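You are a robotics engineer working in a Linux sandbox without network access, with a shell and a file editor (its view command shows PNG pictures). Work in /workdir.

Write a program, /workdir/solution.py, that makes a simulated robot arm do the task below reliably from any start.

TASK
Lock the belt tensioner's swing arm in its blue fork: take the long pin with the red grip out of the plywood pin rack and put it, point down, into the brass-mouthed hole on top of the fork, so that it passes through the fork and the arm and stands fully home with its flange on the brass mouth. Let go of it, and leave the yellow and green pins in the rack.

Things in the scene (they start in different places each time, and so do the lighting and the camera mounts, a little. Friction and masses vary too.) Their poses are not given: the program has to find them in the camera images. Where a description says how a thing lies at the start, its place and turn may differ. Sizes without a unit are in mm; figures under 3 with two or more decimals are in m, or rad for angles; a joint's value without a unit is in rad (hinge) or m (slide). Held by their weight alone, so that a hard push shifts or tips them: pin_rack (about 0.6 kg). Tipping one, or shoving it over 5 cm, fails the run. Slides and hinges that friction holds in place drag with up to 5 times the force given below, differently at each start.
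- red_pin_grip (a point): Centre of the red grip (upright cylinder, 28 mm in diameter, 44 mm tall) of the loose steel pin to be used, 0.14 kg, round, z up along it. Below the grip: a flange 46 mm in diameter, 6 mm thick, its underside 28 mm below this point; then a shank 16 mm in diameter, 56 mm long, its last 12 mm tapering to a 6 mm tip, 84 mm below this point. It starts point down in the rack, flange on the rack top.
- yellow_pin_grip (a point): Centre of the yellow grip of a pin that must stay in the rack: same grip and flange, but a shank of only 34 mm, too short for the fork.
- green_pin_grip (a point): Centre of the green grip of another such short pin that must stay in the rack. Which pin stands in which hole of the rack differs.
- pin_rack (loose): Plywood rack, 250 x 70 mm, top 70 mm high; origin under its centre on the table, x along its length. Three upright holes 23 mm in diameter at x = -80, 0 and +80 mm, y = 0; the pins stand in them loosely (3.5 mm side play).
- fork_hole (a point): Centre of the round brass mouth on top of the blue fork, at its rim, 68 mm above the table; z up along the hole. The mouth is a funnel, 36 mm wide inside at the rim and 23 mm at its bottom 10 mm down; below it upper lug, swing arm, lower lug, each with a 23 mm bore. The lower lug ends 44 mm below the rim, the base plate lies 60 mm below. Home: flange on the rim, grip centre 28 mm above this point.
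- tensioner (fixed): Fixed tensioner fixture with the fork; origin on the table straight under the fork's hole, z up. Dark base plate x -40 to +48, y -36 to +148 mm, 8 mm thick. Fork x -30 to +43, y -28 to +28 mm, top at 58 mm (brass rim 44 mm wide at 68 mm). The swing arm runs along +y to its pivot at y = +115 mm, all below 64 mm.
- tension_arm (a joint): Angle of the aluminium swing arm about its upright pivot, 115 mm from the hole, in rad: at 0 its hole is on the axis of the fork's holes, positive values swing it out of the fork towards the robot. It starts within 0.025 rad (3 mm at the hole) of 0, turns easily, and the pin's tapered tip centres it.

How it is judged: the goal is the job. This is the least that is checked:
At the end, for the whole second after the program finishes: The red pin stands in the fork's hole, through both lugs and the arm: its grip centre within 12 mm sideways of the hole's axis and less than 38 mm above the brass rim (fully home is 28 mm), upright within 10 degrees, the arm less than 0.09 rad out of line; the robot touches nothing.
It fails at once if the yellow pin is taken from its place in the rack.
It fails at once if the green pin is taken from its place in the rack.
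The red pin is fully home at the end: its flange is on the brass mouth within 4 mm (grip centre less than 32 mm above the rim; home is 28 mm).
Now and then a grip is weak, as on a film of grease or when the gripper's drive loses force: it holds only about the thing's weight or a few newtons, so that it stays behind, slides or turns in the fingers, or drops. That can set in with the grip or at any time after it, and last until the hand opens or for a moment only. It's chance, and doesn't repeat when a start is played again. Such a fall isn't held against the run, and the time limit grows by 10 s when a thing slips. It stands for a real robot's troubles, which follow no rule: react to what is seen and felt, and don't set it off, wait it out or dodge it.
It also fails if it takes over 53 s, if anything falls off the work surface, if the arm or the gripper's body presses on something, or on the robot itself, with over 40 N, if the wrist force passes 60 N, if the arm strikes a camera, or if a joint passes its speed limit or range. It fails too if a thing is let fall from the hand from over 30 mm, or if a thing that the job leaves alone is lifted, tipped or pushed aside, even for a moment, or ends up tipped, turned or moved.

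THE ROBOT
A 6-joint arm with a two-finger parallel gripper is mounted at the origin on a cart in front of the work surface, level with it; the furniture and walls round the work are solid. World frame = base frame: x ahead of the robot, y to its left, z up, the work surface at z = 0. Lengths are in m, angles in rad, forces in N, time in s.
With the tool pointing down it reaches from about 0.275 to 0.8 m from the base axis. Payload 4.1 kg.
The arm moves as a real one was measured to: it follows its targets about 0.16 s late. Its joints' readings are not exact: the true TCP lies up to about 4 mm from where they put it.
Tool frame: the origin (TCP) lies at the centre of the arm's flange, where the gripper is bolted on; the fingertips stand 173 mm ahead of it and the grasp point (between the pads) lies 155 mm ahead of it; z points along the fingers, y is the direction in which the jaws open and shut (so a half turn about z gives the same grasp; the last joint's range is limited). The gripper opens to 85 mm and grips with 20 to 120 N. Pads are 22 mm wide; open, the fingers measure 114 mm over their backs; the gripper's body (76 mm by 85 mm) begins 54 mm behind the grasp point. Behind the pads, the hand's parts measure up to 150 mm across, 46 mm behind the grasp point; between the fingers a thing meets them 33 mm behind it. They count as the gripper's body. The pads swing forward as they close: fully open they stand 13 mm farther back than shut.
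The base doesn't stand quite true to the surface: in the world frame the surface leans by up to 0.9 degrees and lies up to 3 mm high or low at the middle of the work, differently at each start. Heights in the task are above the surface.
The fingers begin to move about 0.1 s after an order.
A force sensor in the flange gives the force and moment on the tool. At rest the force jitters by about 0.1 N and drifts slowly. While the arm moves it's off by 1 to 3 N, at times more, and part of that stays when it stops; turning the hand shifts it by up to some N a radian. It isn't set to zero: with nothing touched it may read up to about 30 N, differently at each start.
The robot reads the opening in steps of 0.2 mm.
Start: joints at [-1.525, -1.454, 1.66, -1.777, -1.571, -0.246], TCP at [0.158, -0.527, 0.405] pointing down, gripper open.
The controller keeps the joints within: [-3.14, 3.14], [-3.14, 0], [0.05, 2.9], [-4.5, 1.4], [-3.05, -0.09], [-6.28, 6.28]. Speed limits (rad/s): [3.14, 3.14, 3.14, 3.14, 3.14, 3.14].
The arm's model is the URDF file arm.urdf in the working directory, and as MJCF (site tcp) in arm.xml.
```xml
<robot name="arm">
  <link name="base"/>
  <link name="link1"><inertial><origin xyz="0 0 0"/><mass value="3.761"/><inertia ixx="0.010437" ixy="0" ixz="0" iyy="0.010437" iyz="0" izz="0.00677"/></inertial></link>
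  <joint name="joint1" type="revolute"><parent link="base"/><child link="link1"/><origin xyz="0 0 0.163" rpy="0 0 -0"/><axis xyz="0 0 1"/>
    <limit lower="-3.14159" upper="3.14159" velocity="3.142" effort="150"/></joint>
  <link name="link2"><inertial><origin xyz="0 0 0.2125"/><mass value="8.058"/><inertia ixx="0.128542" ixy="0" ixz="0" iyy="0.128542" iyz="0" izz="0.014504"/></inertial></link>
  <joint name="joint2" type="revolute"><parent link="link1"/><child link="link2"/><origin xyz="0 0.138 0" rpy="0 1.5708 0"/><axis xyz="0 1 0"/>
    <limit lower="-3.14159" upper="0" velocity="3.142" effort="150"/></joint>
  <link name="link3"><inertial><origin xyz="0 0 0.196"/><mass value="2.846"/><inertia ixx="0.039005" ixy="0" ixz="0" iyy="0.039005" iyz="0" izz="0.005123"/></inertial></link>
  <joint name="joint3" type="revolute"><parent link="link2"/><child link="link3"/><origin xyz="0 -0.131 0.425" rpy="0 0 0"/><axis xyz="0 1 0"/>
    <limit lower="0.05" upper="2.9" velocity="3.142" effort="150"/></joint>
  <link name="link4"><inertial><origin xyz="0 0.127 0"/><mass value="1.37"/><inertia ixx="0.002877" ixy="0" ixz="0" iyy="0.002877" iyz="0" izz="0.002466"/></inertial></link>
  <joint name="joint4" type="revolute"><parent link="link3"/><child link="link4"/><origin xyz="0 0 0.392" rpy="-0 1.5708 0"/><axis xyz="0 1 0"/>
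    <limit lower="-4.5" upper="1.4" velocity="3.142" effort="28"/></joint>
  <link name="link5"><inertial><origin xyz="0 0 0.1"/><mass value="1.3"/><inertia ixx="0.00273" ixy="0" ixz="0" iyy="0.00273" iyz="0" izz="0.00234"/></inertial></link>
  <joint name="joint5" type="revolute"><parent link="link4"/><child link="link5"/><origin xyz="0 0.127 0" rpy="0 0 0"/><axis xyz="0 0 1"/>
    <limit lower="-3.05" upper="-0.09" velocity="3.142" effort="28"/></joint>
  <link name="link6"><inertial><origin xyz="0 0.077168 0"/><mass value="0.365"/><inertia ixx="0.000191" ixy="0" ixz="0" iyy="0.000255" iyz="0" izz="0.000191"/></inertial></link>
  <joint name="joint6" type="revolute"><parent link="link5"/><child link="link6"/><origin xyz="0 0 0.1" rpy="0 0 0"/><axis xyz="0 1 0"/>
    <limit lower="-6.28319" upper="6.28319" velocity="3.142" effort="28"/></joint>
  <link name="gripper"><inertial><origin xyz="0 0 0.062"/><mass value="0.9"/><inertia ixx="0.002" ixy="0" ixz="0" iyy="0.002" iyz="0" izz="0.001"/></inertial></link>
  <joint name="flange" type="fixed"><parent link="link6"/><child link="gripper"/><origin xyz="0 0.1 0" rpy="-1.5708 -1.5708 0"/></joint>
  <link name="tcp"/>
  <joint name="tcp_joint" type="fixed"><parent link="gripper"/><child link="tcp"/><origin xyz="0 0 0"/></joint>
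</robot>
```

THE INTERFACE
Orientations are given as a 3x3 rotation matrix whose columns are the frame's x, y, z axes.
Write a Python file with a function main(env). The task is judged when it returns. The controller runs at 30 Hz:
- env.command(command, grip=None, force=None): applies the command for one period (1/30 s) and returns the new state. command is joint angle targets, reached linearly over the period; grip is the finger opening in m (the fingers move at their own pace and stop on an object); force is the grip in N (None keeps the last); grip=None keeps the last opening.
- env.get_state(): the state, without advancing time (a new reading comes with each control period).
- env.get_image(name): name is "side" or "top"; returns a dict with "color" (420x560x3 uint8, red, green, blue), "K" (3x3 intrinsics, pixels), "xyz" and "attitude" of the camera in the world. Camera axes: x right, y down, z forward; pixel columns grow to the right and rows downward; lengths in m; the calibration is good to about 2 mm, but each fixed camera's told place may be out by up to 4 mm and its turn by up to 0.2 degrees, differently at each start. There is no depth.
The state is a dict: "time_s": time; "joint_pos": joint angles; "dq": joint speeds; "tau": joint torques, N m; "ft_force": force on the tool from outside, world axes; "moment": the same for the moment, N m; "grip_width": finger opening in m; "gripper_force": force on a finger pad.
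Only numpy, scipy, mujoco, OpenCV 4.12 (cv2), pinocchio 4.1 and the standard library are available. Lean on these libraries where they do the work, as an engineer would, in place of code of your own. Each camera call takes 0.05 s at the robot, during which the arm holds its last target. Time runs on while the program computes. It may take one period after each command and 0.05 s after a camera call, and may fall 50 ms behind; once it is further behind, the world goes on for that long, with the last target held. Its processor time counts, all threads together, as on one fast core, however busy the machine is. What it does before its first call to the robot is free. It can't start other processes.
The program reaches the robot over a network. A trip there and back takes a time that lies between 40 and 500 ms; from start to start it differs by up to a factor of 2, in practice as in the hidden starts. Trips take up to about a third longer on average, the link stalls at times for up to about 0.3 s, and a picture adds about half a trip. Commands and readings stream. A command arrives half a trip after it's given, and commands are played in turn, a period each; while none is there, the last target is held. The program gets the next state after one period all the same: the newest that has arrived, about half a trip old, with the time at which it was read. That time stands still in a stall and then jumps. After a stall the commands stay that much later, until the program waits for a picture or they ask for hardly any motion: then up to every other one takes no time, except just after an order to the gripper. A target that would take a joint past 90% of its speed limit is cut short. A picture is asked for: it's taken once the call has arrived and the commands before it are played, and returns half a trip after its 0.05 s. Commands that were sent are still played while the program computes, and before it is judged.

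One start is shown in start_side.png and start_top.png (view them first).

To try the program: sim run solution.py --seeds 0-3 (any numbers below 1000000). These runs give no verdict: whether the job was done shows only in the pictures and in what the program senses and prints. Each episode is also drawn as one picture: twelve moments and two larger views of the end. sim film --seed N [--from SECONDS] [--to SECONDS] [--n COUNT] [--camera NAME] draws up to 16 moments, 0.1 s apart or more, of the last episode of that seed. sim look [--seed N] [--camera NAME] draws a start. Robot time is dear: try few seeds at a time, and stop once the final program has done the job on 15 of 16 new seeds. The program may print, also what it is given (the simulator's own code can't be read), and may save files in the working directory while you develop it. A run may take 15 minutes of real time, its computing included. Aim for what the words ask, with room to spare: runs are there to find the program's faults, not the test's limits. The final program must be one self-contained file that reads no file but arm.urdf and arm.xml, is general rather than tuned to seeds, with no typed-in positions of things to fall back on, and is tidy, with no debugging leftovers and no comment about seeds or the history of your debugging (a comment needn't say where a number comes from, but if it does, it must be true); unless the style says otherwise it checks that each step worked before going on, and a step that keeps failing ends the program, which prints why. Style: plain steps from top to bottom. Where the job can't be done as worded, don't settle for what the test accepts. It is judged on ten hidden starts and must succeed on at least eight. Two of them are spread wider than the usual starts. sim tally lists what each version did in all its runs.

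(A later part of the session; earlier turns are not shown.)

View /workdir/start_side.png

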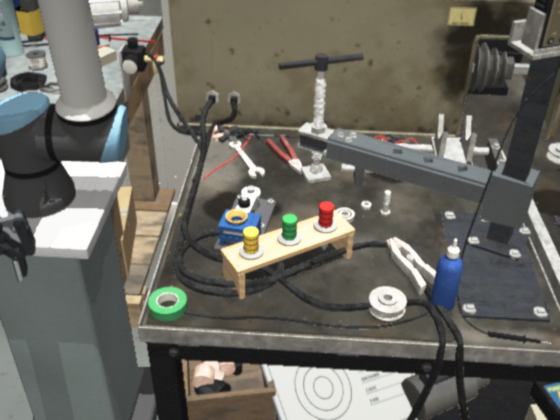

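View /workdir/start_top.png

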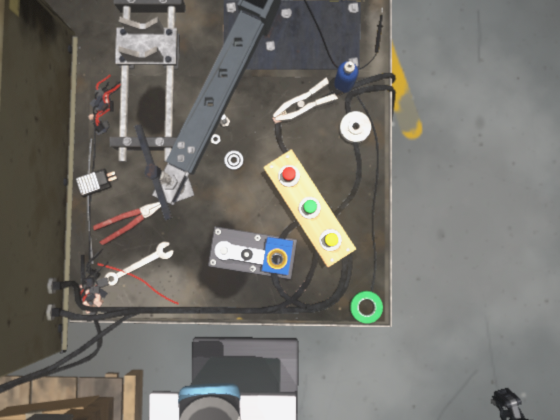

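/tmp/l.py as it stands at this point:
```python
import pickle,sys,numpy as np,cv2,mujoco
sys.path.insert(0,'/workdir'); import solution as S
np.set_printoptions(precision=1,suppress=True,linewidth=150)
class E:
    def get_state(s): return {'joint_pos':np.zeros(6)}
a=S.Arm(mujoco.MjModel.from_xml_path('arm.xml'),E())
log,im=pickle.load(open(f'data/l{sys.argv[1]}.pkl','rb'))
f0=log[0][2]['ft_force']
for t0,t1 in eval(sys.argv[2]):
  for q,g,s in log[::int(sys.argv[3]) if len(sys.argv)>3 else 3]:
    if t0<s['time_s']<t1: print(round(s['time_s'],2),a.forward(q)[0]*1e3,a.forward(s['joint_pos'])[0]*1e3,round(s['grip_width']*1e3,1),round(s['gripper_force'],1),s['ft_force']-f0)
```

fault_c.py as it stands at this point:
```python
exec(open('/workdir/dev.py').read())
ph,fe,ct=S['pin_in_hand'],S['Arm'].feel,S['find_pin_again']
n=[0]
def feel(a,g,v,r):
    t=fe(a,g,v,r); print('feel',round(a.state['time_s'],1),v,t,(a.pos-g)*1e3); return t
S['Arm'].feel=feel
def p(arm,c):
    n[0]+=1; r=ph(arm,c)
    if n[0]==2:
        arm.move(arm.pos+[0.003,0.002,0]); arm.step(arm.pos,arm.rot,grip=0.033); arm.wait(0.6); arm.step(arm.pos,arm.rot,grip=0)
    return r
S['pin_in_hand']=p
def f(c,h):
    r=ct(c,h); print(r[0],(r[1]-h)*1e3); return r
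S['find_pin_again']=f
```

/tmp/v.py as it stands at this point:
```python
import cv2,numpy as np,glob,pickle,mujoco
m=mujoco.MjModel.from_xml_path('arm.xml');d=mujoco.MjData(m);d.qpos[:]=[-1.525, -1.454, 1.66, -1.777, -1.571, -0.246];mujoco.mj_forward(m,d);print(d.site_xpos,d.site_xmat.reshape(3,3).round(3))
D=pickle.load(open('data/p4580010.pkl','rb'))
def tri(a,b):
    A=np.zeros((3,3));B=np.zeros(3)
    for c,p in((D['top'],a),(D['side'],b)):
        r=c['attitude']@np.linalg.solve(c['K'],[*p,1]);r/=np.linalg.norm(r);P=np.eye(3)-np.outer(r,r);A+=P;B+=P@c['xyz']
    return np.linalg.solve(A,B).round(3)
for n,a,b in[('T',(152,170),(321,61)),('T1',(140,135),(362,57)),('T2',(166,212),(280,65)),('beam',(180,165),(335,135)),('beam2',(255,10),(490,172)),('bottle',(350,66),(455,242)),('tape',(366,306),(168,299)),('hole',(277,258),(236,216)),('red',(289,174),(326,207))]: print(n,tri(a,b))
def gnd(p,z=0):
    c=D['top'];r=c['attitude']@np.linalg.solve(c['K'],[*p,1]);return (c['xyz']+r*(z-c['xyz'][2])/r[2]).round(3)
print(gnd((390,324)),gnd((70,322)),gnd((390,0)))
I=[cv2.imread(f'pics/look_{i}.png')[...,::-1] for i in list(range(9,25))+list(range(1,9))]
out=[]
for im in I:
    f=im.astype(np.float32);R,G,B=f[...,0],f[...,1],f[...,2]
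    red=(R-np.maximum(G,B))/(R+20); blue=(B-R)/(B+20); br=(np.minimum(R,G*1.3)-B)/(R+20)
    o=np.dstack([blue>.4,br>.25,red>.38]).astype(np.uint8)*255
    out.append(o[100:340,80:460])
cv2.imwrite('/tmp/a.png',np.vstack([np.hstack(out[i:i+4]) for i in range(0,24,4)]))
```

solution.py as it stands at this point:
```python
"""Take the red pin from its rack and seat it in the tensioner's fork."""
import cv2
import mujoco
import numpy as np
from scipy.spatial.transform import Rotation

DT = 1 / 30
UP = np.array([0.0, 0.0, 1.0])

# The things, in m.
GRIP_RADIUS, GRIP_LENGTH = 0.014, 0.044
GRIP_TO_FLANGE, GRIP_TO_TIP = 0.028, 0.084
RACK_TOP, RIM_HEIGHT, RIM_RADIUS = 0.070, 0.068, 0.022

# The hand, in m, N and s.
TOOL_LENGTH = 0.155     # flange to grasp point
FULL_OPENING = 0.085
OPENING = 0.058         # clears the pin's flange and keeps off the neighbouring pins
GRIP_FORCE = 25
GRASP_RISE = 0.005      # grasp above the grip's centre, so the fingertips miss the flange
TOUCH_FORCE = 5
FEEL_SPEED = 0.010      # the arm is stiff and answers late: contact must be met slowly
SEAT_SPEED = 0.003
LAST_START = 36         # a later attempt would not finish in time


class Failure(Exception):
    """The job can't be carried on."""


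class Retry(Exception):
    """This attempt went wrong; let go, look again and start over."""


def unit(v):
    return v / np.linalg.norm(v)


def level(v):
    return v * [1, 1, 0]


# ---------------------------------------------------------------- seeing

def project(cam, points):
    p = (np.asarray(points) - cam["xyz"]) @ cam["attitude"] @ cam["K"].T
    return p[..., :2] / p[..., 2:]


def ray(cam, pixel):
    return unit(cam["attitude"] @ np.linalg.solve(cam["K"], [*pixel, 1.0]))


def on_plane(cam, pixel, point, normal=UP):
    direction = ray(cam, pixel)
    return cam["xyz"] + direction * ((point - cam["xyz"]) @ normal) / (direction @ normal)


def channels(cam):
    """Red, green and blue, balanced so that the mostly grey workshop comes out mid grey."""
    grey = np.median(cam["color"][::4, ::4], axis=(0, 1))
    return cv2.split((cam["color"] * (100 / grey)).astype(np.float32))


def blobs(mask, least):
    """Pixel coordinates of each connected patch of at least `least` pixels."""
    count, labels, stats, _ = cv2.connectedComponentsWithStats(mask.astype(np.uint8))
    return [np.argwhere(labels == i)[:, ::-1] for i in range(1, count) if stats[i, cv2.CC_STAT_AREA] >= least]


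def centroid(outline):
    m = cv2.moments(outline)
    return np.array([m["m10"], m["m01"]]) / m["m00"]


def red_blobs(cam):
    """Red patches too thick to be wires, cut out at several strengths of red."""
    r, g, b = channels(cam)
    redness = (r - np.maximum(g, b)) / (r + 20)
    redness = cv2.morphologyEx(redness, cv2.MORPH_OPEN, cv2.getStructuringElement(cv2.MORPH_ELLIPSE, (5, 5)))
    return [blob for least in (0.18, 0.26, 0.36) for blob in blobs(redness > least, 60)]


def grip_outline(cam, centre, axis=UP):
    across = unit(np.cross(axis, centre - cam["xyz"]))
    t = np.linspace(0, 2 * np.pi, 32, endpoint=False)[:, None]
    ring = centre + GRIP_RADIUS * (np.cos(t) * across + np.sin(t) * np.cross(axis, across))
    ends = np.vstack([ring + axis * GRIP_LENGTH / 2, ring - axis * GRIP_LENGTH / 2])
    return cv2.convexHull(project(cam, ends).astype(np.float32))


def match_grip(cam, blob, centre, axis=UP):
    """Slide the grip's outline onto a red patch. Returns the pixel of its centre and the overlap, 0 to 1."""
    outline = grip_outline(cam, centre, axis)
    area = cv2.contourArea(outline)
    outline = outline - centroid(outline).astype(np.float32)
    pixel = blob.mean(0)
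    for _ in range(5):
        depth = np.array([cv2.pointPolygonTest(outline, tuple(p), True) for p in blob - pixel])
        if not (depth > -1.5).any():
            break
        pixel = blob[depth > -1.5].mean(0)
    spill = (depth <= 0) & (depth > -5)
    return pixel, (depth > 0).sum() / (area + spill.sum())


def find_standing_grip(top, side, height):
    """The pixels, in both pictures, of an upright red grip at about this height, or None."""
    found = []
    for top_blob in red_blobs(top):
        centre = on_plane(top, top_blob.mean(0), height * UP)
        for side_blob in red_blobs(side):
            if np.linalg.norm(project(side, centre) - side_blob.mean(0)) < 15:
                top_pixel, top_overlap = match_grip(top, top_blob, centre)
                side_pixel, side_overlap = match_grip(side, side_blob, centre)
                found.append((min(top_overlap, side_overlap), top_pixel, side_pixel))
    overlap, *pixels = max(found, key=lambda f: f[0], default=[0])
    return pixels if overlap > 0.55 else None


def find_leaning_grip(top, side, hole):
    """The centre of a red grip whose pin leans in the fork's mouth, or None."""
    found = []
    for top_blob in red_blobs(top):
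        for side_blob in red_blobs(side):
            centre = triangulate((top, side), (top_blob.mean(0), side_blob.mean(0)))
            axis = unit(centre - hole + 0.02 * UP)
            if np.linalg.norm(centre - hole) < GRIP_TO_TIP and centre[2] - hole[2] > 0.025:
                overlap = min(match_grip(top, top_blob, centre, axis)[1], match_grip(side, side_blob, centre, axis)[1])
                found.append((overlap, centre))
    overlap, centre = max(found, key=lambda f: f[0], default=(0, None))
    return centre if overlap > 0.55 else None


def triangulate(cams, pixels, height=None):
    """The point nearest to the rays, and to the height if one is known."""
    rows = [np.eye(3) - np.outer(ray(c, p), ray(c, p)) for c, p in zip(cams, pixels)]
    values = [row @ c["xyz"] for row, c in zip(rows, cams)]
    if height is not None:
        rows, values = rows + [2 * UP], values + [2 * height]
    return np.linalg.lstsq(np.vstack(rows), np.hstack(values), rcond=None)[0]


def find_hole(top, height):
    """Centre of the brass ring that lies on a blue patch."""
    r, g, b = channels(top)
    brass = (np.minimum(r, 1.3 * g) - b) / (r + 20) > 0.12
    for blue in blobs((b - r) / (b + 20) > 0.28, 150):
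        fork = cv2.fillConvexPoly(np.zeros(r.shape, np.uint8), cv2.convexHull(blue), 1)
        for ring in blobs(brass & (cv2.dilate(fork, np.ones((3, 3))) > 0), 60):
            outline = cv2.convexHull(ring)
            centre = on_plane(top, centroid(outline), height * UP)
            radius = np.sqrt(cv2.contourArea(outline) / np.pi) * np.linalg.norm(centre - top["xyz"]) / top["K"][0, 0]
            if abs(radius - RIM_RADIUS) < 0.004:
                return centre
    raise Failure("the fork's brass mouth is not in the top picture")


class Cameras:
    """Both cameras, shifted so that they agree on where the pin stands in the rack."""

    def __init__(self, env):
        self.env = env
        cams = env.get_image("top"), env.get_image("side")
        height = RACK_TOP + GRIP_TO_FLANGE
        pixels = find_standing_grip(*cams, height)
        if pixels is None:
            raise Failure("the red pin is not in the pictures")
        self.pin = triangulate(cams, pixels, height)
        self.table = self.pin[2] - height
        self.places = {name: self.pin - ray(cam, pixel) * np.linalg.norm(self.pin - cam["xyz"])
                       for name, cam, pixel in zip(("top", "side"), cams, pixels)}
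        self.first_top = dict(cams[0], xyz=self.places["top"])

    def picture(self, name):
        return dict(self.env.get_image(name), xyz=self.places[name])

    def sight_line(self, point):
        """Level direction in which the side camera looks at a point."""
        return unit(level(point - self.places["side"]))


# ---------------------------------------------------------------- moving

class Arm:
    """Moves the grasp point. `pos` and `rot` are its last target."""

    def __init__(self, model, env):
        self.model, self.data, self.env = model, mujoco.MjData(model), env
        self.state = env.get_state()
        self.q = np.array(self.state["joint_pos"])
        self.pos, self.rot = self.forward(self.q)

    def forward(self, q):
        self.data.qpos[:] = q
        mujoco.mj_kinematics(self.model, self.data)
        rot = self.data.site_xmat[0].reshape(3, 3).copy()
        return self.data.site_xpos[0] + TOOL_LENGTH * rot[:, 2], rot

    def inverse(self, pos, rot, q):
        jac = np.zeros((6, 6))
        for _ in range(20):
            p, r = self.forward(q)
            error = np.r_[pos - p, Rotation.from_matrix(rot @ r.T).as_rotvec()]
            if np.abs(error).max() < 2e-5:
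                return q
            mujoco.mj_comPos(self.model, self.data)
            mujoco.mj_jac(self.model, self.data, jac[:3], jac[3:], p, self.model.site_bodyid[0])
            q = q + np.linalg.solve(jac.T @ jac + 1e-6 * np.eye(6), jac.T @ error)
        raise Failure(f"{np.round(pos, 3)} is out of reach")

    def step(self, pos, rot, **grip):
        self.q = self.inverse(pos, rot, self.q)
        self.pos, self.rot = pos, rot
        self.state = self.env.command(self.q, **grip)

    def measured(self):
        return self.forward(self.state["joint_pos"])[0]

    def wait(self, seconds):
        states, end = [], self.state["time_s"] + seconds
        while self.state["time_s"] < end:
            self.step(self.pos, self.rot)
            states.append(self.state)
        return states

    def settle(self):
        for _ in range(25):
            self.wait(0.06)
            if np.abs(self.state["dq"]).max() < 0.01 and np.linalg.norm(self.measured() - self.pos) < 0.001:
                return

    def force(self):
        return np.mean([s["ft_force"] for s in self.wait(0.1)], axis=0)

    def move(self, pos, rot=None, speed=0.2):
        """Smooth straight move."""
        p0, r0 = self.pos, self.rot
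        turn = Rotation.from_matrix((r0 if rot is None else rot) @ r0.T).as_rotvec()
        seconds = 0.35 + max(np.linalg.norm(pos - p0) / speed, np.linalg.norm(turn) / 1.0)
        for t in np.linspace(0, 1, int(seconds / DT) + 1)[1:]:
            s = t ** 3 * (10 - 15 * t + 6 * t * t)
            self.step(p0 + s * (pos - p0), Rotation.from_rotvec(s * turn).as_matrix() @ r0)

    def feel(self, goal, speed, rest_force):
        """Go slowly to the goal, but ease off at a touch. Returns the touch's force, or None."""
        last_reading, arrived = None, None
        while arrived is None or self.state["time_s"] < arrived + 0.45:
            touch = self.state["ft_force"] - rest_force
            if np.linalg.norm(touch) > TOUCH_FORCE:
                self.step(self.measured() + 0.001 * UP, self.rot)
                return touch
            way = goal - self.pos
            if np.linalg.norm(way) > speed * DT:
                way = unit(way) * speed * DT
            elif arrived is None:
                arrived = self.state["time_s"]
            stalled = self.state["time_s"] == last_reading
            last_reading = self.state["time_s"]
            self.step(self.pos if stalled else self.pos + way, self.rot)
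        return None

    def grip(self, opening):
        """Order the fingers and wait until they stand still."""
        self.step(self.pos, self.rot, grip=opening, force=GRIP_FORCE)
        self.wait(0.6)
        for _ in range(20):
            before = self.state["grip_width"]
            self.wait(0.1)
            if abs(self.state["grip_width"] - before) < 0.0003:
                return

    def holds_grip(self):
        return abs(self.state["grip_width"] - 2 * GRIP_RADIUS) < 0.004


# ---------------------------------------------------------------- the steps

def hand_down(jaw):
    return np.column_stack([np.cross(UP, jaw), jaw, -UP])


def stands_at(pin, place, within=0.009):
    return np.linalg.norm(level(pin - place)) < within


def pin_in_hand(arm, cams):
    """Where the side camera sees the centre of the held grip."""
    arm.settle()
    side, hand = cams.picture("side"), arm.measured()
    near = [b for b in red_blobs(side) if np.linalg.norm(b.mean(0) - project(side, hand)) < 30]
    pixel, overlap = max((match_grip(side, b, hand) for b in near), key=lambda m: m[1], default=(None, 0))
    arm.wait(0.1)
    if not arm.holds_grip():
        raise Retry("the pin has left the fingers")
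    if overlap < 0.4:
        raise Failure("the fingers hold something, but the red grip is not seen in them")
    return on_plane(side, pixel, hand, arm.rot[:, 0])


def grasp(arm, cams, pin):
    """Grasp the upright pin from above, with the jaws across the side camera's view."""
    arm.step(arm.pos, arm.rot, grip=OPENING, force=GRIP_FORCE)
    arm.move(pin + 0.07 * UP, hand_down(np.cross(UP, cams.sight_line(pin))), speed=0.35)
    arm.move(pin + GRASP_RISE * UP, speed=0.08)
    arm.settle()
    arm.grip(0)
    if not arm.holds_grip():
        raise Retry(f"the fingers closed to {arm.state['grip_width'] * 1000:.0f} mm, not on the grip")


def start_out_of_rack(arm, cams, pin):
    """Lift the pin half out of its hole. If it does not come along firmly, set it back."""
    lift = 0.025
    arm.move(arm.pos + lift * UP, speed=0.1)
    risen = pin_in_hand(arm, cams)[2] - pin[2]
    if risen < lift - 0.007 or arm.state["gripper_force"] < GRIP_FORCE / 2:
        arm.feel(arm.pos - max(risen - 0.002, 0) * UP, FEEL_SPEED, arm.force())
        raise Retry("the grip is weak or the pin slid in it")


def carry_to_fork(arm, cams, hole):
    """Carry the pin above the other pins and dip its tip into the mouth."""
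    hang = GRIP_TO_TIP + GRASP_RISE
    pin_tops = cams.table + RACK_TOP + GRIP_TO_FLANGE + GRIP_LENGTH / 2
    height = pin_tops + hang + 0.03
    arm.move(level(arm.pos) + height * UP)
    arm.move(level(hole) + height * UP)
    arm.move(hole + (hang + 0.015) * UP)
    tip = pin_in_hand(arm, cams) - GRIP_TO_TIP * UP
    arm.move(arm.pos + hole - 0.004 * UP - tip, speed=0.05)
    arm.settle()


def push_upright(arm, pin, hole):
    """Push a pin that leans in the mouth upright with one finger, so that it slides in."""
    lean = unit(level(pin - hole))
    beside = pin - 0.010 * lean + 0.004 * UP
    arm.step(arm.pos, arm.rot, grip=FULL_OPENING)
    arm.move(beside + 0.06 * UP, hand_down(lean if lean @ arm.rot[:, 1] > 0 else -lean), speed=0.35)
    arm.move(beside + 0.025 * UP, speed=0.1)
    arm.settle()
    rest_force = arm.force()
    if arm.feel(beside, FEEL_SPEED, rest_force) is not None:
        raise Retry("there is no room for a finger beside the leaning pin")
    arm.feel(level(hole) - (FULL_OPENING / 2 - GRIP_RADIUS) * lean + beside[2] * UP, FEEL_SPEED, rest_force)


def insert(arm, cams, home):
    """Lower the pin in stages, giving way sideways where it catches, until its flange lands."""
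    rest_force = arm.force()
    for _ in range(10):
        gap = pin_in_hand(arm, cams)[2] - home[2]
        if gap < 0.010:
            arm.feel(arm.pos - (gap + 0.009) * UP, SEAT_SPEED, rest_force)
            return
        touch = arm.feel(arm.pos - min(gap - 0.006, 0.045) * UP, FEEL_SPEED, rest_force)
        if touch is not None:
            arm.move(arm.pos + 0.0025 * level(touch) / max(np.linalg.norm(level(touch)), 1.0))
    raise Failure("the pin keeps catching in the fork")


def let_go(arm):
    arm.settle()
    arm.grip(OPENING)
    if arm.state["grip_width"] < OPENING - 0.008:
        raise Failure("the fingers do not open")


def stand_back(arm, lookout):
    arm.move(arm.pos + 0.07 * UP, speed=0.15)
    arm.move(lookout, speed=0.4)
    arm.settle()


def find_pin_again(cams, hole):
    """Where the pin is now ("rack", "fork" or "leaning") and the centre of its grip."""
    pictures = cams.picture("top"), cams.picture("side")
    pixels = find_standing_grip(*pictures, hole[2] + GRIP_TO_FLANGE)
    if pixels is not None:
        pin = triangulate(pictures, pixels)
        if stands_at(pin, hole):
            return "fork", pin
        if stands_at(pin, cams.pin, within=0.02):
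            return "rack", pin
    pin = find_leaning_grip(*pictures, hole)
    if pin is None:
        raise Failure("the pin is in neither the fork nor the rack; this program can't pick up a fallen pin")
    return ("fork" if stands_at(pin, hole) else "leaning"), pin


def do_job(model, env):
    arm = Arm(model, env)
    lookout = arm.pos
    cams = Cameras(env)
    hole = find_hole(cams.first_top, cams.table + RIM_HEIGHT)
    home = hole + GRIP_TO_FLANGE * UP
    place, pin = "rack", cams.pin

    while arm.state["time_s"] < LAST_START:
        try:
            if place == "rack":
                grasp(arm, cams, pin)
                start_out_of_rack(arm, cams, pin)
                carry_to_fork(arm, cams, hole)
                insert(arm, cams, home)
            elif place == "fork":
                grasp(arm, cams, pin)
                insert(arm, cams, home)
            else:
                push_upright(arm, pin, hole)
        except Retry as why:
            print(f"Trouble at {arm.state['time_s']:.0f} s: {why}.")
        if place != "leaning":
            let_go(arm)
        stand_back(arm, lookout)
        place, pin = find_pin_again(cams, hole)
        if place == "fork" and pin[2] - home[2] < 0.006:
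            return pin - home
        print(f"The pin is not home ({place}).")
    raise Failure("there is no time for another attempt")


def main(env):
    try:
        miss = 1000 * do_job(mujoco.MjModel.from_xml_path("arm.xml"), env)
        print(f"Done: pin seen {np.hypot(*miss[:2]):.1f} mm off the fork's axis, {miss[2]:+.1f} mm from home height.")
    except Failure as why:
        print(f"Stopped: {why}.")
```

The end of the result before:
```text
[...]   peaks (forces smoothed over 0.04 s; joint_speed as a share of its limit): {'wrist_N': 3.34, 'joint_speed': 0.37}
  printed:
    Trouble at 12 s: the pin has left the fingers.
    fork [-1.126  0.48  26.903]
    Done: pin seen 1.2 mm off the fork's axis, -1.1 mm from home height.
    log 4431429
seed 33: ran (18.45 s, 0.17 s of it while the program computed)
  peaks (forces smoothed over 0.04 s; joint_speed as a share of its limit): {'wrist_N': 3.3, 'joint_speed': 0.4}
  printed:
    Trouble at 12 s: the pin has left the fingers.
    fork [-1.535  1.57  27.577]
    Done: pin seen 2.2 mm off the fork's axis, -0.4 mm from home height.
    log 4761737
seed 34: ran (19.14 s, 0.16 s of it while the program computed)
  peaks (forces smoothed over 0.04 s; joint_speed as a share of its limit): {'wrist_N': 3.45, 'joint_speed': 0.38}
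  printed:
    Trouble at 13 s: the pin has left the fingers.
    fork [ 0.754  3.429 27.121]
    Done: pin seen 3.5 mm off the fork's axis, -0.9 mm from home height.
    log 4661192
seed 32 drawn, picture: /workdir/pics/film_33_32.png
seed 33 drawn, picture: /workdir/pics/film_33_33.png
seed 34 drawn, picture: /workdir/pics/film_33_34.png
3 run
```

```bash
cd /workdir; cat > fault_d.py <<'E'
exec(open('/workdir/dev.py').read())
from scipy.spatial.transform import Rotation as Ro
fe,ct,ins=S['Arm'].feel,S['find_pin_again'],S['insert']
n=[0]
def feel(a,g,v,r):
    t=fe(a,g,v,r); print('feel',round(a.state['time_s'],1),v,t,(a.pos-g)*1e3); return t
S['Arm'].feel=feel
def i(arm,cams,home):
    if n[0]: return ins(arm,cams,home)
    n[0]=1; az=[-0.3,-2.2,2.8][int(home[0]*1e5)%3]; print('az',az)
    d=np.array([np.cos(az),np.sin(az),0]); R=Ro.from_rotvec(np.cross([0,0,1],d)*0.5).as_matrix()
    tip=arm.pos-[0,0,0.089]; r0=arm.rot
    arm.move(tip+R@[0,0,0.089],R@r0,speed=0.05); arm.move(arm.pos-[0,0,.003]-R@[0,0,0.012],speed=0.03); arm.settle()
    arm.grip(0.058); arm.move(arm.pos+R@[0,0,.06]); arm.move(arm.pos,r0)
    raise S['Retry']('injected')
S['insert']=i
def f(c,h):
    r=ct(c,h); print(r[0],(r[1]-h)*1e3); return r
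S['find_pin_again']=f
E
sim run fault_d.py --seeds 35-37
```

```text
seed 35: ran (37.99 s, 0.35 s of it while the program computed)
  peaks (forces smoothed over 0.04 s; joint_speed as a share of its limit): {'wrist_N': 3.28, 'joint_speed': 0.41}
  printed:
    az -2.2
    Trouble at 16 s: injected.
    leaning [-12.597 -26.418  39.155]
    The pin is not home (leaning).
    feel 27.4 0.01 None [0. 0. 0.]
    feel 32.7 0.01 None [0. 0. 0.]
    fork [ 1.07   0.552 26.46 ]
    Done: pin seen 1.2 mm off the fork's axis, -1.5 mm from home height.
    log 4570888
seed 36: ran (33.22 s, 0.37 s of it while the program computed)
  peaks (forces smoothed over 0.04 s; joint_speed as a share of its limit): {'wrist_N': 4.29, 'joint_speed': 0.49}
  printed:
    az 2.8
    Trouble at 15 s: injected.
    leaning [-26.917  12.317  38.955]
    The pin is not home (leaning).
    feel 26.2 0.01 None [0. 0. 0.]
    feel 28.4 0.01 [-4.074  1.844  3.529] [-26.509  12.138   1.008]
    fork [-1.515  0.538 27.889]
    Done: pin seen 1.6 mm off the fork's axis, -0.1 mm from home height.
    log 4432508
seed 37: ran (34.84 s, 0.36 s of it while the program computed)
  peaks (forces smoothed over 0.04 s; joint_speed as a share of its limit): {'wrist_N': 8.87, 'joint_speed': 0.45}
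  printed:
    az -0.3
    Trouble at 16 s: injected.
    leaning [29.7   -7.133 39.32 ]
    The pin is not home (leaning).
    feel 27.5 0.01 None [0. 0. 0.]
    feel 29.4 0.01 [ 3.826 -0.858  3.822] [34.16 -8.28  1.46]
    fork [ 2.339 -0.549 25.423]
    Done: pin seen 2.4 mm off the fork's axis, -2.6 mm from home height.
    log 4652615
seed 35 drawn, picture: /workdir/pics/film_36_35.png
seed 36 drawn, picture: /workdir/pics/film_36_36.png
seed 37 drawn, picture: /workdir/pics/film_36_37.png
3 run
```

```bash
cd /workdir; python3 /tmp/l.py 4652615 "[(27.5,31.5)]" 4; sim film --seed 37 --from 27 --to 31.5 --n 8
```

View /workdir/pics/film_36_37.png

```text
27.55 [536.6 -92.1 111.2] [536.9 -92.1 111.3] 85.0 0.0 [1.6 2.4 0.1]
27.69 [535.3 -91.8 111.2] [536.9 -92.1 111.2] 85.0 0.0 [ 1.5  2.6 -0. ]
27.82 [534.  -91.4 111.2] [536.9 -92.1 111.2] 85.0 0.0 [ 1.5  2.3 -0.2]
27.95 [532.7 -91.1 111.2] [536.4 -92.1 111.2] 85.0 0.0 [1.9 2.1 0. ]
28.07 [531.4 -90.8 111.2] [535.3 -91.8 111.2] 85.0 0.0 [ 1.4  2.3 -0.8]
28.22 [530.1 -90.5 111.2] [534.  -91.4 111.2] 85.0 0.0 [ 1.2  2.5 -0.9]
28.37 [528.8 -90.2 111.2] [532.6 -91.1 111.2] 85.0 0.0 [ 1.1  1.8 -0.4]
28.47 [527.5 -89.9 111.2] [531.7 -90.9 111.2] 85.0 0.0 [ 1.3  2.  -0.5]
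28.61 [526.2 -89.6 111.2] [530.3 -90.6 111.2] 85.0 0.0 [ 1.1  1.9 -0.4]
28.77 [524.9 -89.3 111.2] [528.7 -90.2 111.2] 85.0 0.0 [ 1.5  2.2 -0.7]
28.89 [523.6 -89.  111.2] [527.5 -89.9 111.2] 85.0 0.0 [ 1.4  2.7 -0.4]
29.02 [522.3 -88.6 111.2] [526.2 -89.6 111.2] 85.0 0.0 [ 1.2  1.8 -0.2]
29.15 [521.  -88.3 111.2] [525.1 -89.3 111.2] 85.0 0.6 [2.6 1.8 0.9]
29.3 [519.7 -88.  111.2] [523.9 -89.1 111.5] 85.0 1.4 [4.1 1.9 2.9]
29.4 [523.4 -89.  112.7] [523.1 -88.9 111.7] 85.0 1.9 [5.3 1.2 4.4]
29.57 [523.4 -89.  117.1] [521.8 -88.7 112.1] 85.0 2.9 [7.8 1.  6.3]
29.69 [523.4 -89.  131.9] [520.5 -88.2 111.6] 85.0 0.5 [ 1.8  1.7 -0.2]
29.78 [523.4 -89.  153.1] [522.1 -88.6 112.3] 85.0 0.0 [ 1.5  2.5 -0.9]
29.96 [523.4 -89.  172. ] [523.1 -88.9 118.8] 85.0 0.0 [ 1.6  3.  -1.4]
30.09 [523.4 -89.  181.5] [523.3 -89.  133.2] 85.0 0.0 [ 1.2  2.4 -1.4]
30.23 [523.4 -89.  182.6] [523.6 -89.1 152.8] 85.0 0.0 [ 2.3  1.7 -1.1]
30.37 [520.7 -92.1 183.1] [523.6 -89.1 171.1] 85.0 0.0 [ 1.5  2.7 -0.4]
30.45 [ 509.7 -105.3  185.1] [523.6 -89.1 177.6] 85.0 0.0 [ 1.4  2.4 -1.2]
30.63 [ 487.4 -132.1  189.2] [522.5 -90.1 182.3] 85.0 0.0 [ 1.8  3.  -0.7]
30.77 [ 453.4 -172.8  195.5] [517.2 -96.3 183.6] 85.0 0.0 [ 1.9  3.7 -0.6]
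30.9 [ 409.8 -225.1  203.5] [ 503.1 -113.6  186.3] 85.0 0.0 [ 2.1  2.3 -1.5]
31.02 [ 360.1 -284.7  212.6] [ 480.  -142.1  190.8] 85.0 0.0 [ 1.9  3.8 -0.9]
31.16 [ 308.7 -346.3  222.1] [ 445.  -185.3  197.4] 85.0 0.0 [2.4 3.4 0.2]
31.27 [ 260.1 -404.6  231. ] [ 410.2 -228.2  203.9] 85.0 0.0 [-0.4  3.3 -1.3]
31.43 [ 218.7 -454.2  238.6] [ 355.6 -293.6  213.9] 85.0 0.0 [2.2 3.  0.1]
picture: /workdir/pics/part_2_37.png
```

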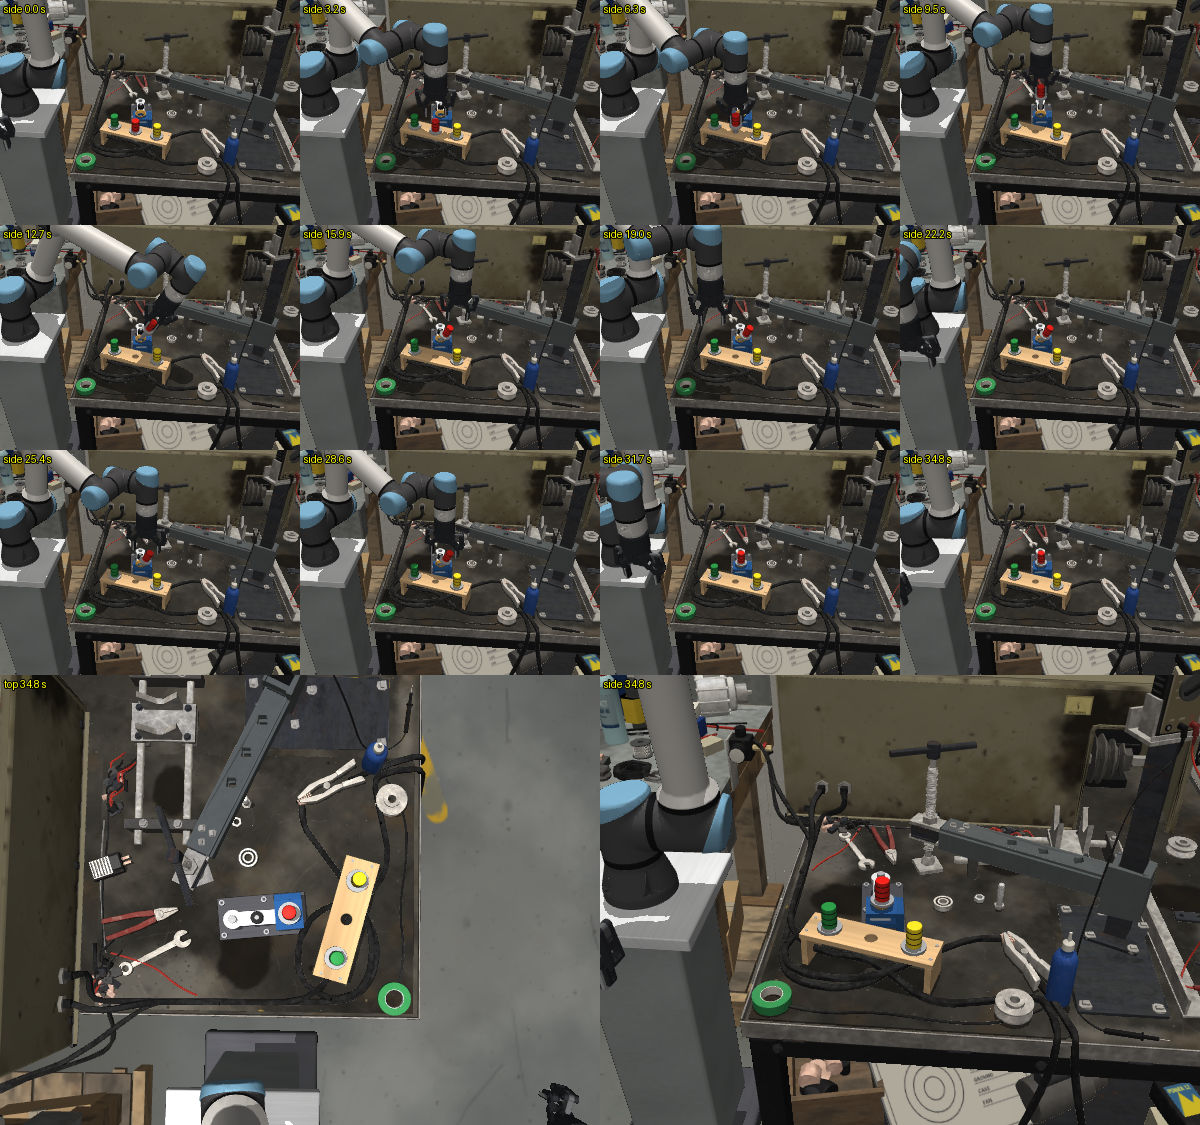

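```bash
cd /workdir; python3 - <<'E'
s=open('solution.py').read()
def rep(a,b):
    global s
    assert s.count(a)==1,a
    s=s.replace(a,b)
rep("def feel(self, goal, speed, rest_force):","def feel(self, goal, speed, rest_force, limit=TOUCH_FORCE):")
rep("np.linalg.norm(touch) > TOUCH_FORCE","np.linalg.norm(touch) > limit")
rep('''    arm.feel(level(hole) - (FULL_OPENING / 2 - GRIP_RADIUS) * lean + beside[2] * UP, FEEL_SPEED, rest_force)''','''    upright = level(hole) - (FULL_OPENING / 2 - GRIP_RADIUS) * lean + beside[2] * UP
    arm.feel(upright, FEEL_SPEED, rest_force, limit=2 * TOUCH_FORCE)''')
open('solution.py','w').write(s)
E
sed -n '/^class Arm/,$p' solution.py | tail -175; sim run solution.py --seeds 100-107 | grep -v drawn
```

```text
            elif arrived is None:
                arrived = self.state["time_s"]
            stalled = self.state["time_s"] == last_reading
            last_reading = self.state["time_s"]
            self.step(self.pos if stalled else self.pos + way, self.rot)
        return None

    def grip(self, opening):
        """Order the fingers and wait until they stand still."""
        self.step(self.pos, self.rot, grip=opening, force=GRIP_FORCE)
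        self.wait(0.6)
        for _ in range(20):
            before = self.state["grip_width"]
            self.wait(0.1)
            if abs(self.state["grip_width"] - before) < 0.0003:
                return

    def holds_grip(self):
        return abs(self.state["grip_width"] - 2 * GRIP_RADIUS) < 0.004


# ---------------------------------------------------------------- the steps

def hand_down(jaw):
    return np.column_stack([np.cross(UP, jaw), jaw, -UP])


def stands_at(pin, place, within=0.009):
    return np.linalg.norm(level(pin - place)) < within


def pin_in_hand(arm, cams):
    """Where the side camera sees the centre of the held grip."""
    arm.settle()
    side, hand = cams.picture("side"), arm.measured()
    near = [b for b in red_blobs(side) if np.linalg.norm(b.mean(0) - project(side, hand)) < 30]
    pixel, overlap = max((match_grip(side, b, hand) for b in near), key=lambda m: m[1], default=(None, 0))
    arm.wait(0.1)
    if not arm.holds_grip():
        raise Retry("the pin has left the fingers")
    if overlap < 0.4:
        raise Failure("the fingers hold something, but the red grip is not seen in them")
    return on_plane(side, pixel, hand, arm.rot[:, 0])


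def grasp(arm, cams, pin):
    """Grasp the upright pin from above, with the jaws across the side camera's view."""
    arm.step(arm.pos, arm.rot, grip=OPENING, force=GRIP_FORCE)
    arm.move(pin + 0.07 * UP, hand_down(np.cross(UP, cams.sight_line(pin))), speed=0.35)
    arm.move(pin + GRASP_RISE * UP, speed=0.08)
    arm.settle()
    arm.grip(0)
    if not arm.holds_grip():
        raise Retry(f"the fingers closed to {arm.state['grip_width'] * 1000:.0f} mm, not on the grip")


def start_out_of_rack(arm, cams, pin):
    """Lift the pin half out of its hole. If it does not come along firmly, set it back."""
    lift = 0.025
    arm.move(arm.pos + lift * UP, speed=0.1)
    risen = pin_in_hand(arm, cams)[2] - pin[2]
    if risen < lift - 0.007 or arm.state["gripper_force"] < GRIP_FORCE / 2:
        arm.feel(arm.pos - max(risen - 0.002, 0) * UP, FEEL_SPEED, arm.force())
        raise Retry("the grip is weak or the pin slid in it")


def carry_to_fork(arm, cams, hole):
    """Carry the pin above the other pins and dip its tip into the mouth."""
    hang = GRIP_TO_TIP + GRASP_RISE
    pin_tops = cams.table + RACK_TOP + GRIP_TO_FLANGE + GRIP_LENGTH / 2
    height = pin_tops + hang + 0.03
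    arm.move(level(arm.pos) + height * UP)
    arm.move(level(hole) + height * UP)
    arm.move(hole + (hang + 0.015) * UP)
    tip = pin_in_hand(arm, cams) - GRIP_TO_TIP * UP
    arm.move(arm.pos + hole - 0.004 * UP - tip, speed=0.05)
    arm.settle()


def push_upright(arm, pin, hole):
    """Push a pin that leans in the mouth upright with one finger, so that it slides in."""
    lean = unit(level(pin - hole))
    beside = pin - 0.010 * lean + 0.004 * UP
    arm.step(arm.pos, arm.rot, grip=FULL_OPENING)
    arm.move(beside + 0.06 * UP, hand_down(lean if lean @ arm.rot[:, 1] > 0 else -lean), speed=0.35)
    arm.move(beside + 0.025 * UP, speed=0.1)
    arm.settle()
    rest_force = arm.force()
    if arm.feel(beside, FEEL_SPEED, rest_force) is not None:
        raise Retry("there is no room for a finger beside the leaning pin")
    upright = level(hole) - (FULL_OPENING / 2 - GRIP_RADIUS) * lean + beside[2] * UP
    arm.feel(upright, FEEL_SPEED, rest_force, limit=2 * TOUCH_FORCE)


def insert(arm, cams, home):
    """Lower the pin in stages, giving way sideways where it catches, until its flange lands."""
    rest_force = arm.force()
    for _ in range(10):
        gap = pin_in_hand(arm, cams)[2] - home[2]
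        if gap < 0.010:
            arm.feel(arm.pos - (gap + 0.009) * UP, SEAT_SPEED, rest_force)
            return
        touch = arm.feel(arm.pos - min(gap - 0.006, 0.045) * UP, FEEL_SPEED, rest_force)
        if touch is not None:
            arm.move(arm.pos + 0.0025 * level(touch) / max(np.linalg.norm(level(touch)), 1.0))
    raise Failure("the pin keeps catching in the fork")


def let_go(arm):
    arm.settle()
    arm.grip(OPENING)
    if arm.state["grip_width"] < OPENING - 0.008:
        raise Failure("the fingers do not open")


def stand_back(arm, lookout):
    arm.move(arm.pos + 0.07 * UP, speed=0.15)
    arm.move(lookout, speed=0.4)
    arm.settle()


def find_pin_again(cams, hole):
    """Where the pin is now ("rack", "fork" or "leaning") and the centre of its grip."""
    pictures = cams.picture("top"), cams.picture("side")
    pixels = find_standing_grip(*pictures, hole[2] + GRIP_TO_FLANGE)
    if pixels is not None:
        pin = triangulate(pictures, pixels)
        if stands_at(pin, hole):
            return "fork", pin
        if stands_at(pin, cams.pin, within=0.02):
            return "rack", pin
    pin = find_leaning_grip(*pictures, hole)
    if pin is None:
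        raise Failure("the pin is in neither the fork nor the rack; this program can't pick up a fallen pin")
    return ("fork" if stands_at(pin, hole) else "leaning"), pin


def do_job(model, env):
    arm = Arm(model, env)
    lookout = arm.pos
    cams = Cameras(env)
    hole = find_hole(cams.first_top, cams.table + RIM_HEIGHT)
    home = hole + GRIP_TO_FLANGE * UP
    place, pin = "rack", cams.pin

    while arm.state["time_s"] < LAST_START:
        try:
            if place == "rack":
                grasp(arm, cams, pin)
                start_out_of_rack(arm, cams, pin)
                carry_to_fork(arm, cams, hole)
                insert(arm, cams, home)
            elif place == "fork":
                grasp(arm, cams, pin)
                insert(arm, cams, home)
            else:
                push_upright(arm, pin, hole)
        except Retry as why:
            print(f"Trouble at {arm.state['time_s']:.0f} s: {why}.")
        if place != "leaning":
            let_go(arm)
        stand_back(arm, lookout)
        place, pin = find_pin_again(cams, hole)
        if place == "fork" and pin[2] - home[2] < 0.006:
            return pin - home
        print(f"The pin is not home ({place}).")
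    raise Failure("there is no time for another attempt")


def main(env):
    try:
        miss = 1000 * do_job(mujoco.MjModel.from_xml_path("arm.xml"), env)
        print(f"Done: pin seen {np.hypot(*miss[:2]):.1f} mm off the fork's axis, {miss[2]:+.1f} mm from home height.")
    except Failure as why:
        print(f"Stopped: {why}.")
seed 100: ran (26.58 s, 0.12 s of it while the program computed)
  peaks (forces smoothed over 0.04 s; joint_speed as a share of its limit): {'wrist_N': 13.69, 'joint_speed': 0.41}
  printed:
    Done: pin seen 0.4 mm off the fork's axis, -0.5 mm from home height.
seed 101: ran (25.6 s, 0.15 s of it while the program computed)
  peaks (forces smoothed over 0.04 s; joint_speed as a share of its limit): {'wrist_N': 9.9, 'joint_speed': 0.39}
  printed:
    Done: pin seen 0.9 mm off the fork's axis, -3.4 mm from home height.
seed 102: ran (27.69 s, 0.06 s of it while the program computed)
  peaks (forces smoothed over 0.04 s; joint_speed as a share of its limit): {'wrist_N': 17.39, 'joint_speed': 0.41}
  printed:
    Done: pin seen 0.9 mm off the fork's axis, -1.0 mm from home height.
seed 103: ran (27.5 s, 0.17 s of it while the program computed)
  peaks (forces smoothed over 0.04 s; joint_speed as a share of its limit): {'wrist_N': 16.26, 'joint_speed': 0.41}
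  printed:
    Done: pin seen 0.2 mm off the fork's axis, -1.5 mm from home height.
seed 104: ran (26.49 s, 0.13 s of it while the program computed)
  peaks (forces smoothed over 0.04 s; joint_speed as a share of its limit): {'wrist_N': 15.82, 'joint_speed': 0.4}
  printed:
    Done: pin seen 0.6 mm off the fork's axis, +1.1 mm from home height.
seed 105: ran (25.17 s, 0.13 s of it while the program computed)
  peaks (forces smoothed over 0.04 s; joint_speed as a share of its limit): {'wrist_N': 11.79, 'joint_speed': 0.38}
  printed:
    Done: pin seen 0.7 mm off the fork's axis, -0.0 mm from home height.
seed 106: ran (27.42 s, 0.13 s of it while the program computed)
  peaks (forces smoothed over 0.04 s; joint_speed as a share of its limit): {'wrist_N': 15.05, 'joint_speed': 0.41}
  printed:
    Done: pin seen 0.6 mm off the fork's axis, -0.8 mm from home height.
seed 107: ran (25.88 s, 0.17 s of it while the program computed)
  peaks (forces smoothed over 0.04 s; joint_speed as a share of its limit): {'wrist_N': 9.86, 'joint_speed': 0.41}
  printed:
    Done: pin seen 0.1 mm off the fork's axis, -3.2 mm from home height.
8 run
```

```bash
cd /workdir; sim run solution.py --seeds 108-115
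```

```text
seed 108: ran (26.85 s, 0.12 s of it while the program computed)
  peaks (forces smoothed over 0.04 s; joint_speed as a share of its limit): {'wrist_N': 11.6, 'joint_speed': 0.43}
  printed:
    Done: pin seen 0.4 mm off the fork's axis, -3.5 mm from home height.
seed 109: ran (25.92 s, 0.16 s of it while the program computed)
  peaks (forces smoothed over 0.04 s; joint_speed as a share of its limit): {'wrist_N': 11.55, 'joint_speed': 0.41}
  printed:
    Done: pin seen 1.0 mm off the fork's axis, -1.2 mm from home height.
seed 110: ran (25.87 s, 0.12 s of it while the program computed)
  peaks (forces smoothed over 0.04 s; joint_speed as a share of its limit): {'wrist_N': 8.7, 'joint_speed': 0.39}
  printed:
    Done: pin seen 0.9 mm off the fork's axis, -1.3 mm from home height.
seed 111: ran (26.1 s, 0.16 s of it while the program computed)
  peaks (forces smoothed over 0.04 s; joint_speed as a share of its limit): {'wrist_N': 14.88, 'joint_speed': 0.41}
  printed:
    Done: pin seen 0.7 mm off the fork's axis, -1.4 mm from home height.
seed 112: ran (28.1 s, 0.12 s of it while the program computed)
  peaks (forces smoothed over 0.04 s; joint_speed as a share of its limit): {'wrist_N': 12.69, 'joint_speed': 0.4}
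  printed:
    Done: pin seen 0.4 mm off the fork's axis, -1.7 mm from home height.
seed 113: ran (25.53 s, 0.13 s of it while the program computed)
  peaks (forces smoothed over 0.04 s; joint_speed as a share of its limit): {'wrist_N': 12.75, 'joint_speed': 0.38}
  printed:
    Done: pin seen 0.1 mm off the fork's axis, -0.1 mm from home height.
seed 114: ran (26.52 s, 0.17 s of it while the program computed)
  peaks (forces smoothed over 0.04 s; joint_speed as a share of its limit): {'wrist_N': 10.7, 'joint_speed': 0.41}
  printed:
    Done: pin seen 1.0 mm off the fork's axis, -4.3 mm from home height.
seed 115: ran (28.44 s, 0.15 s of it while the program computed)
  peaks (forces smoothed over 0.04 s; joint_speed as a share of its limit): {'wrist_N': 14.19, 'joint_speed': 0.38}
  printed:
    Done: pin seen 0.0 mm off the fork's axis, -3.8 mm from home height.
seed 108 drawn, picture: /workdir/pics/film_52_108.png
seed 109 drawn, picture: /workdir/pics/film_52_109.png
seed 110 drawn, picture: /workdir/pics/film_52_110.png
seed 111 drawn, picture: /workdir/pics/film_52_111.png
seed 112 drawn, picture: /workdir/pics/film_52_112.png
seed 113 drawn, picture: /workdir/pics/film_52_113.png
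seed 114 drawn, picture: /workdir/pics/film_52_114.png
seed 115 drawn, picture: /workdir/pics/film_52_115.png
8 run
```

```bash
cd /workdir; cat > fault_e.py <<'E'
exec(open('/workdir/dev.py').read())
so=S['start_out_of_rack']; n=[0]
def s(arm,cams,pin):
    n[0]+=1
    if n[0]==1:
        arm.grip(0.031); arm.move(arm.pos+[0,0,0.009]); arm.settle(); arm.grip(0)
        mv=arm.move; arm.move=lambda p,**k: (mv(p-[0,0,0.009],**k),delattr(arm,'move'))
    return so(arm,cams,pin)
S['start_out_of_rack']=s
E
sim run fault_e.py --seeds 20; python3 -c "
import cv2,numpy as np,glob
T=[]
for s in range(100,116):
  im=cv2.imread(glob.glob(f'pics/film_*_{s}.png')[0]); T.append(cv2.resize(im[840:1010,780:1060],None,fx=1.6,fy=1.6))
cv2.imwrite('/tmp/a.png',np.vstack([np.hstack(T[i:i+4]) for i in range(0,16,4)]))"; sim tally
```

View /tmp/a.png

```text
seed 20: ran (39.43 s, 0.17 s of it while the program computed)
  peaks (forces smoothed over 0.04 s; joint_speed as a share of its limit): {'wrist_N': 13.39, 'joint_speed': 0.41}
  printed:
    Trouble at 10 s: the grip is weak or the pin slid in it.
    The pin is not home (rack).
    Done: pin seen 1.6 mm off the fork's axis, -3.4 mm from home height.
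    log 4528122
seed 20 drawn, picture: /workdir/pics/film_53_20.png
1 run
version 1, probe.py: 6 runs, on seeds 0-5; peak wrist force 0 N, highest fall 0 mm, largest shift of a thing to be left alone 0 mm
version 2, dev.py: 15 runs, on seeds 0-2,10-21; peak wrist force 62 N, highest fall 0 mm, largest shift of a thing to be left alone 3 mm
version 3, drop.py: 6 runs, on seeds 3-8; peak wrist force 6 N, highest fall 119 mm, largest shift of a thing to be left alone 3 mm
version 4, fault_a.py: 1 runs, on seeds 30; peak wrist force 16 N, highest fall 0 mm, largest shift of a thing to be left alone 0 mm
version 5, fault_b.py: 1 runs, on seeds 5; peak wrist force 42 N, highest fall 0 mm, largest shift of a thing to be left alone 0 mm
version 6, fault_c.py: 1 runs, on seeds 32; peak wrist force 3 N, highest fall 44 mm, largest shift of a thing to be left alone 0 mm
version 7, fault_c.py: 3 runs, on seeds 32-34; peak wrist force 4 N, highest fall 44 mm, largest shift of a thing to be left alone 0 mm
version 8, fault_d.py: 3 runs, on seeds 35-37; peak wrist force 9 N, highest fall 5 mm, largest shift of a thing to be left alone 0 mm
version 9, solution.py as it stands: 16 runs, on seeds 100-115; peak wrist force 17 N, highest fall 0 mm, largest shift of a thing to be left alone 1 mm
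version 10, fault_e.py: 1 runs, on seeds 20; peak wrist force 13 N, highest fall 0 mm, largest shift of a thing to be left alone 2 mm
```

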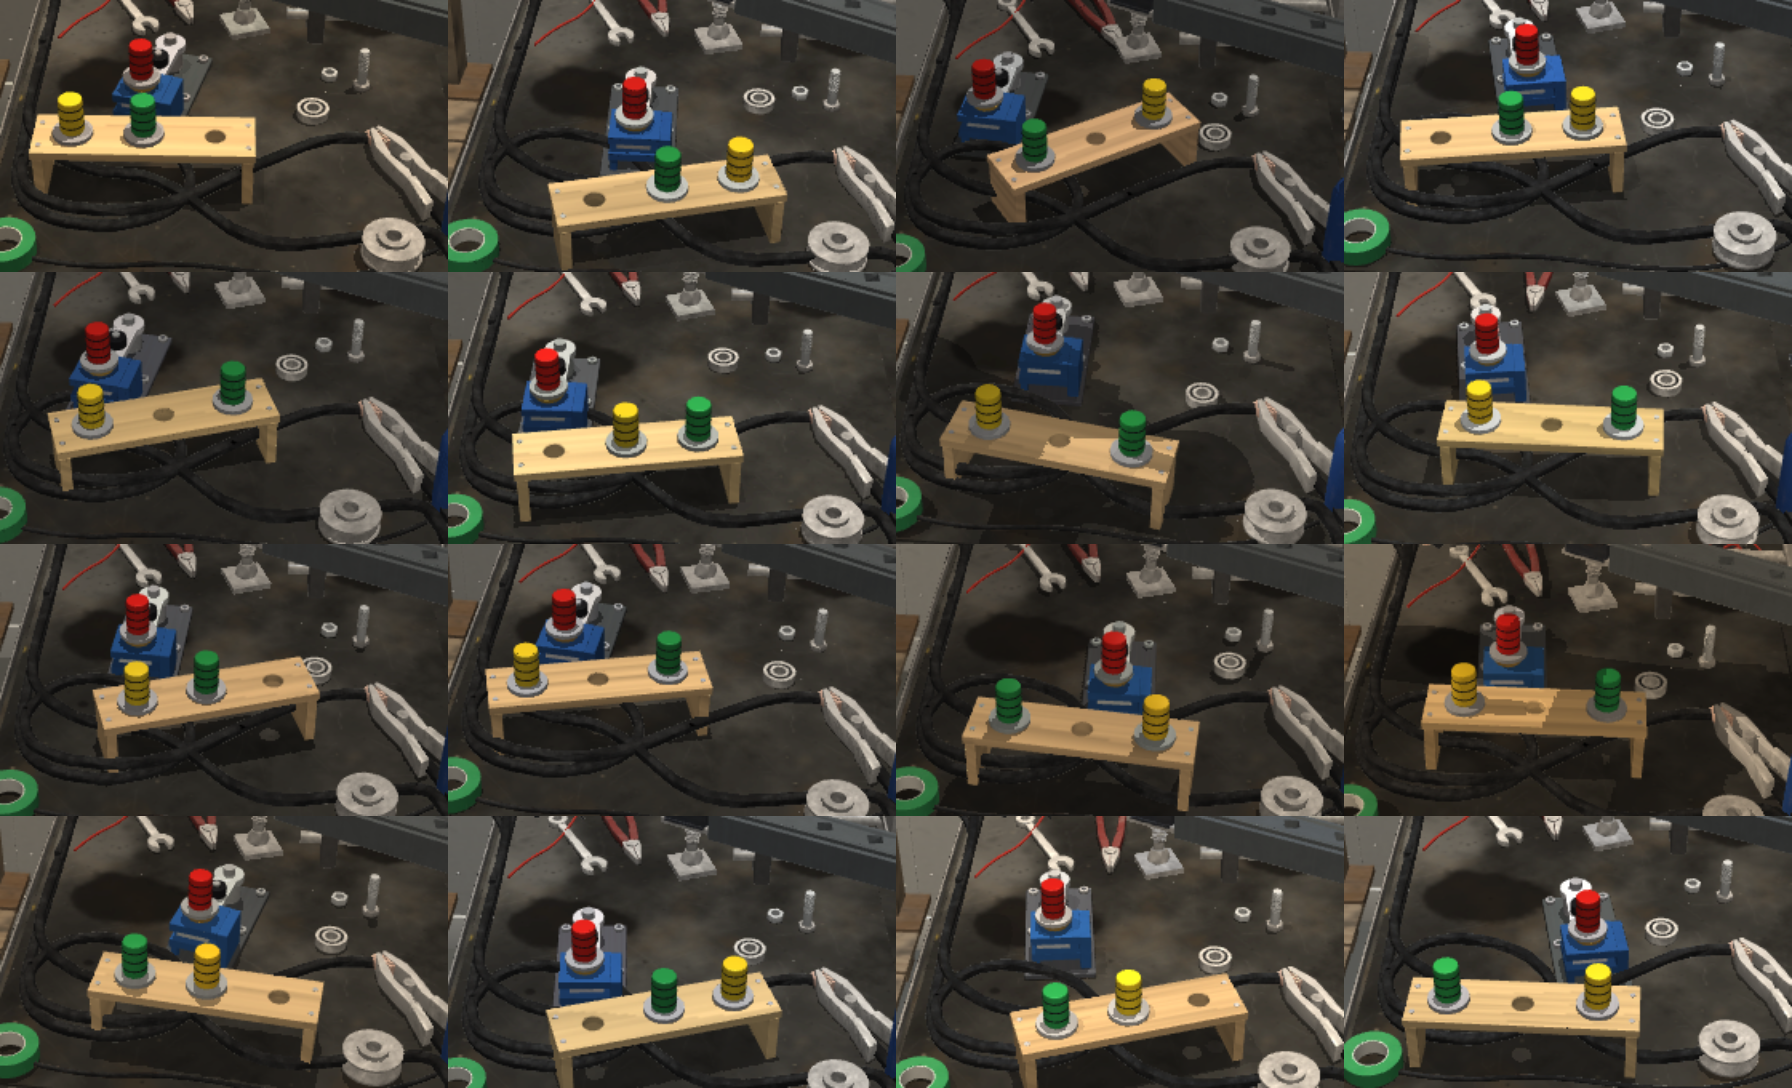

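```bash
cd /workdir; rm -rf probe.py dev.py drop.py fault_?.py data __pycache__; ls; grep -niE "dbg|seed" solution.py; wc -l solution.py
```

```text
arm.urdf
arm.xml
pics
solution.py
start_side.png
start_top.png
430 solution.py
```

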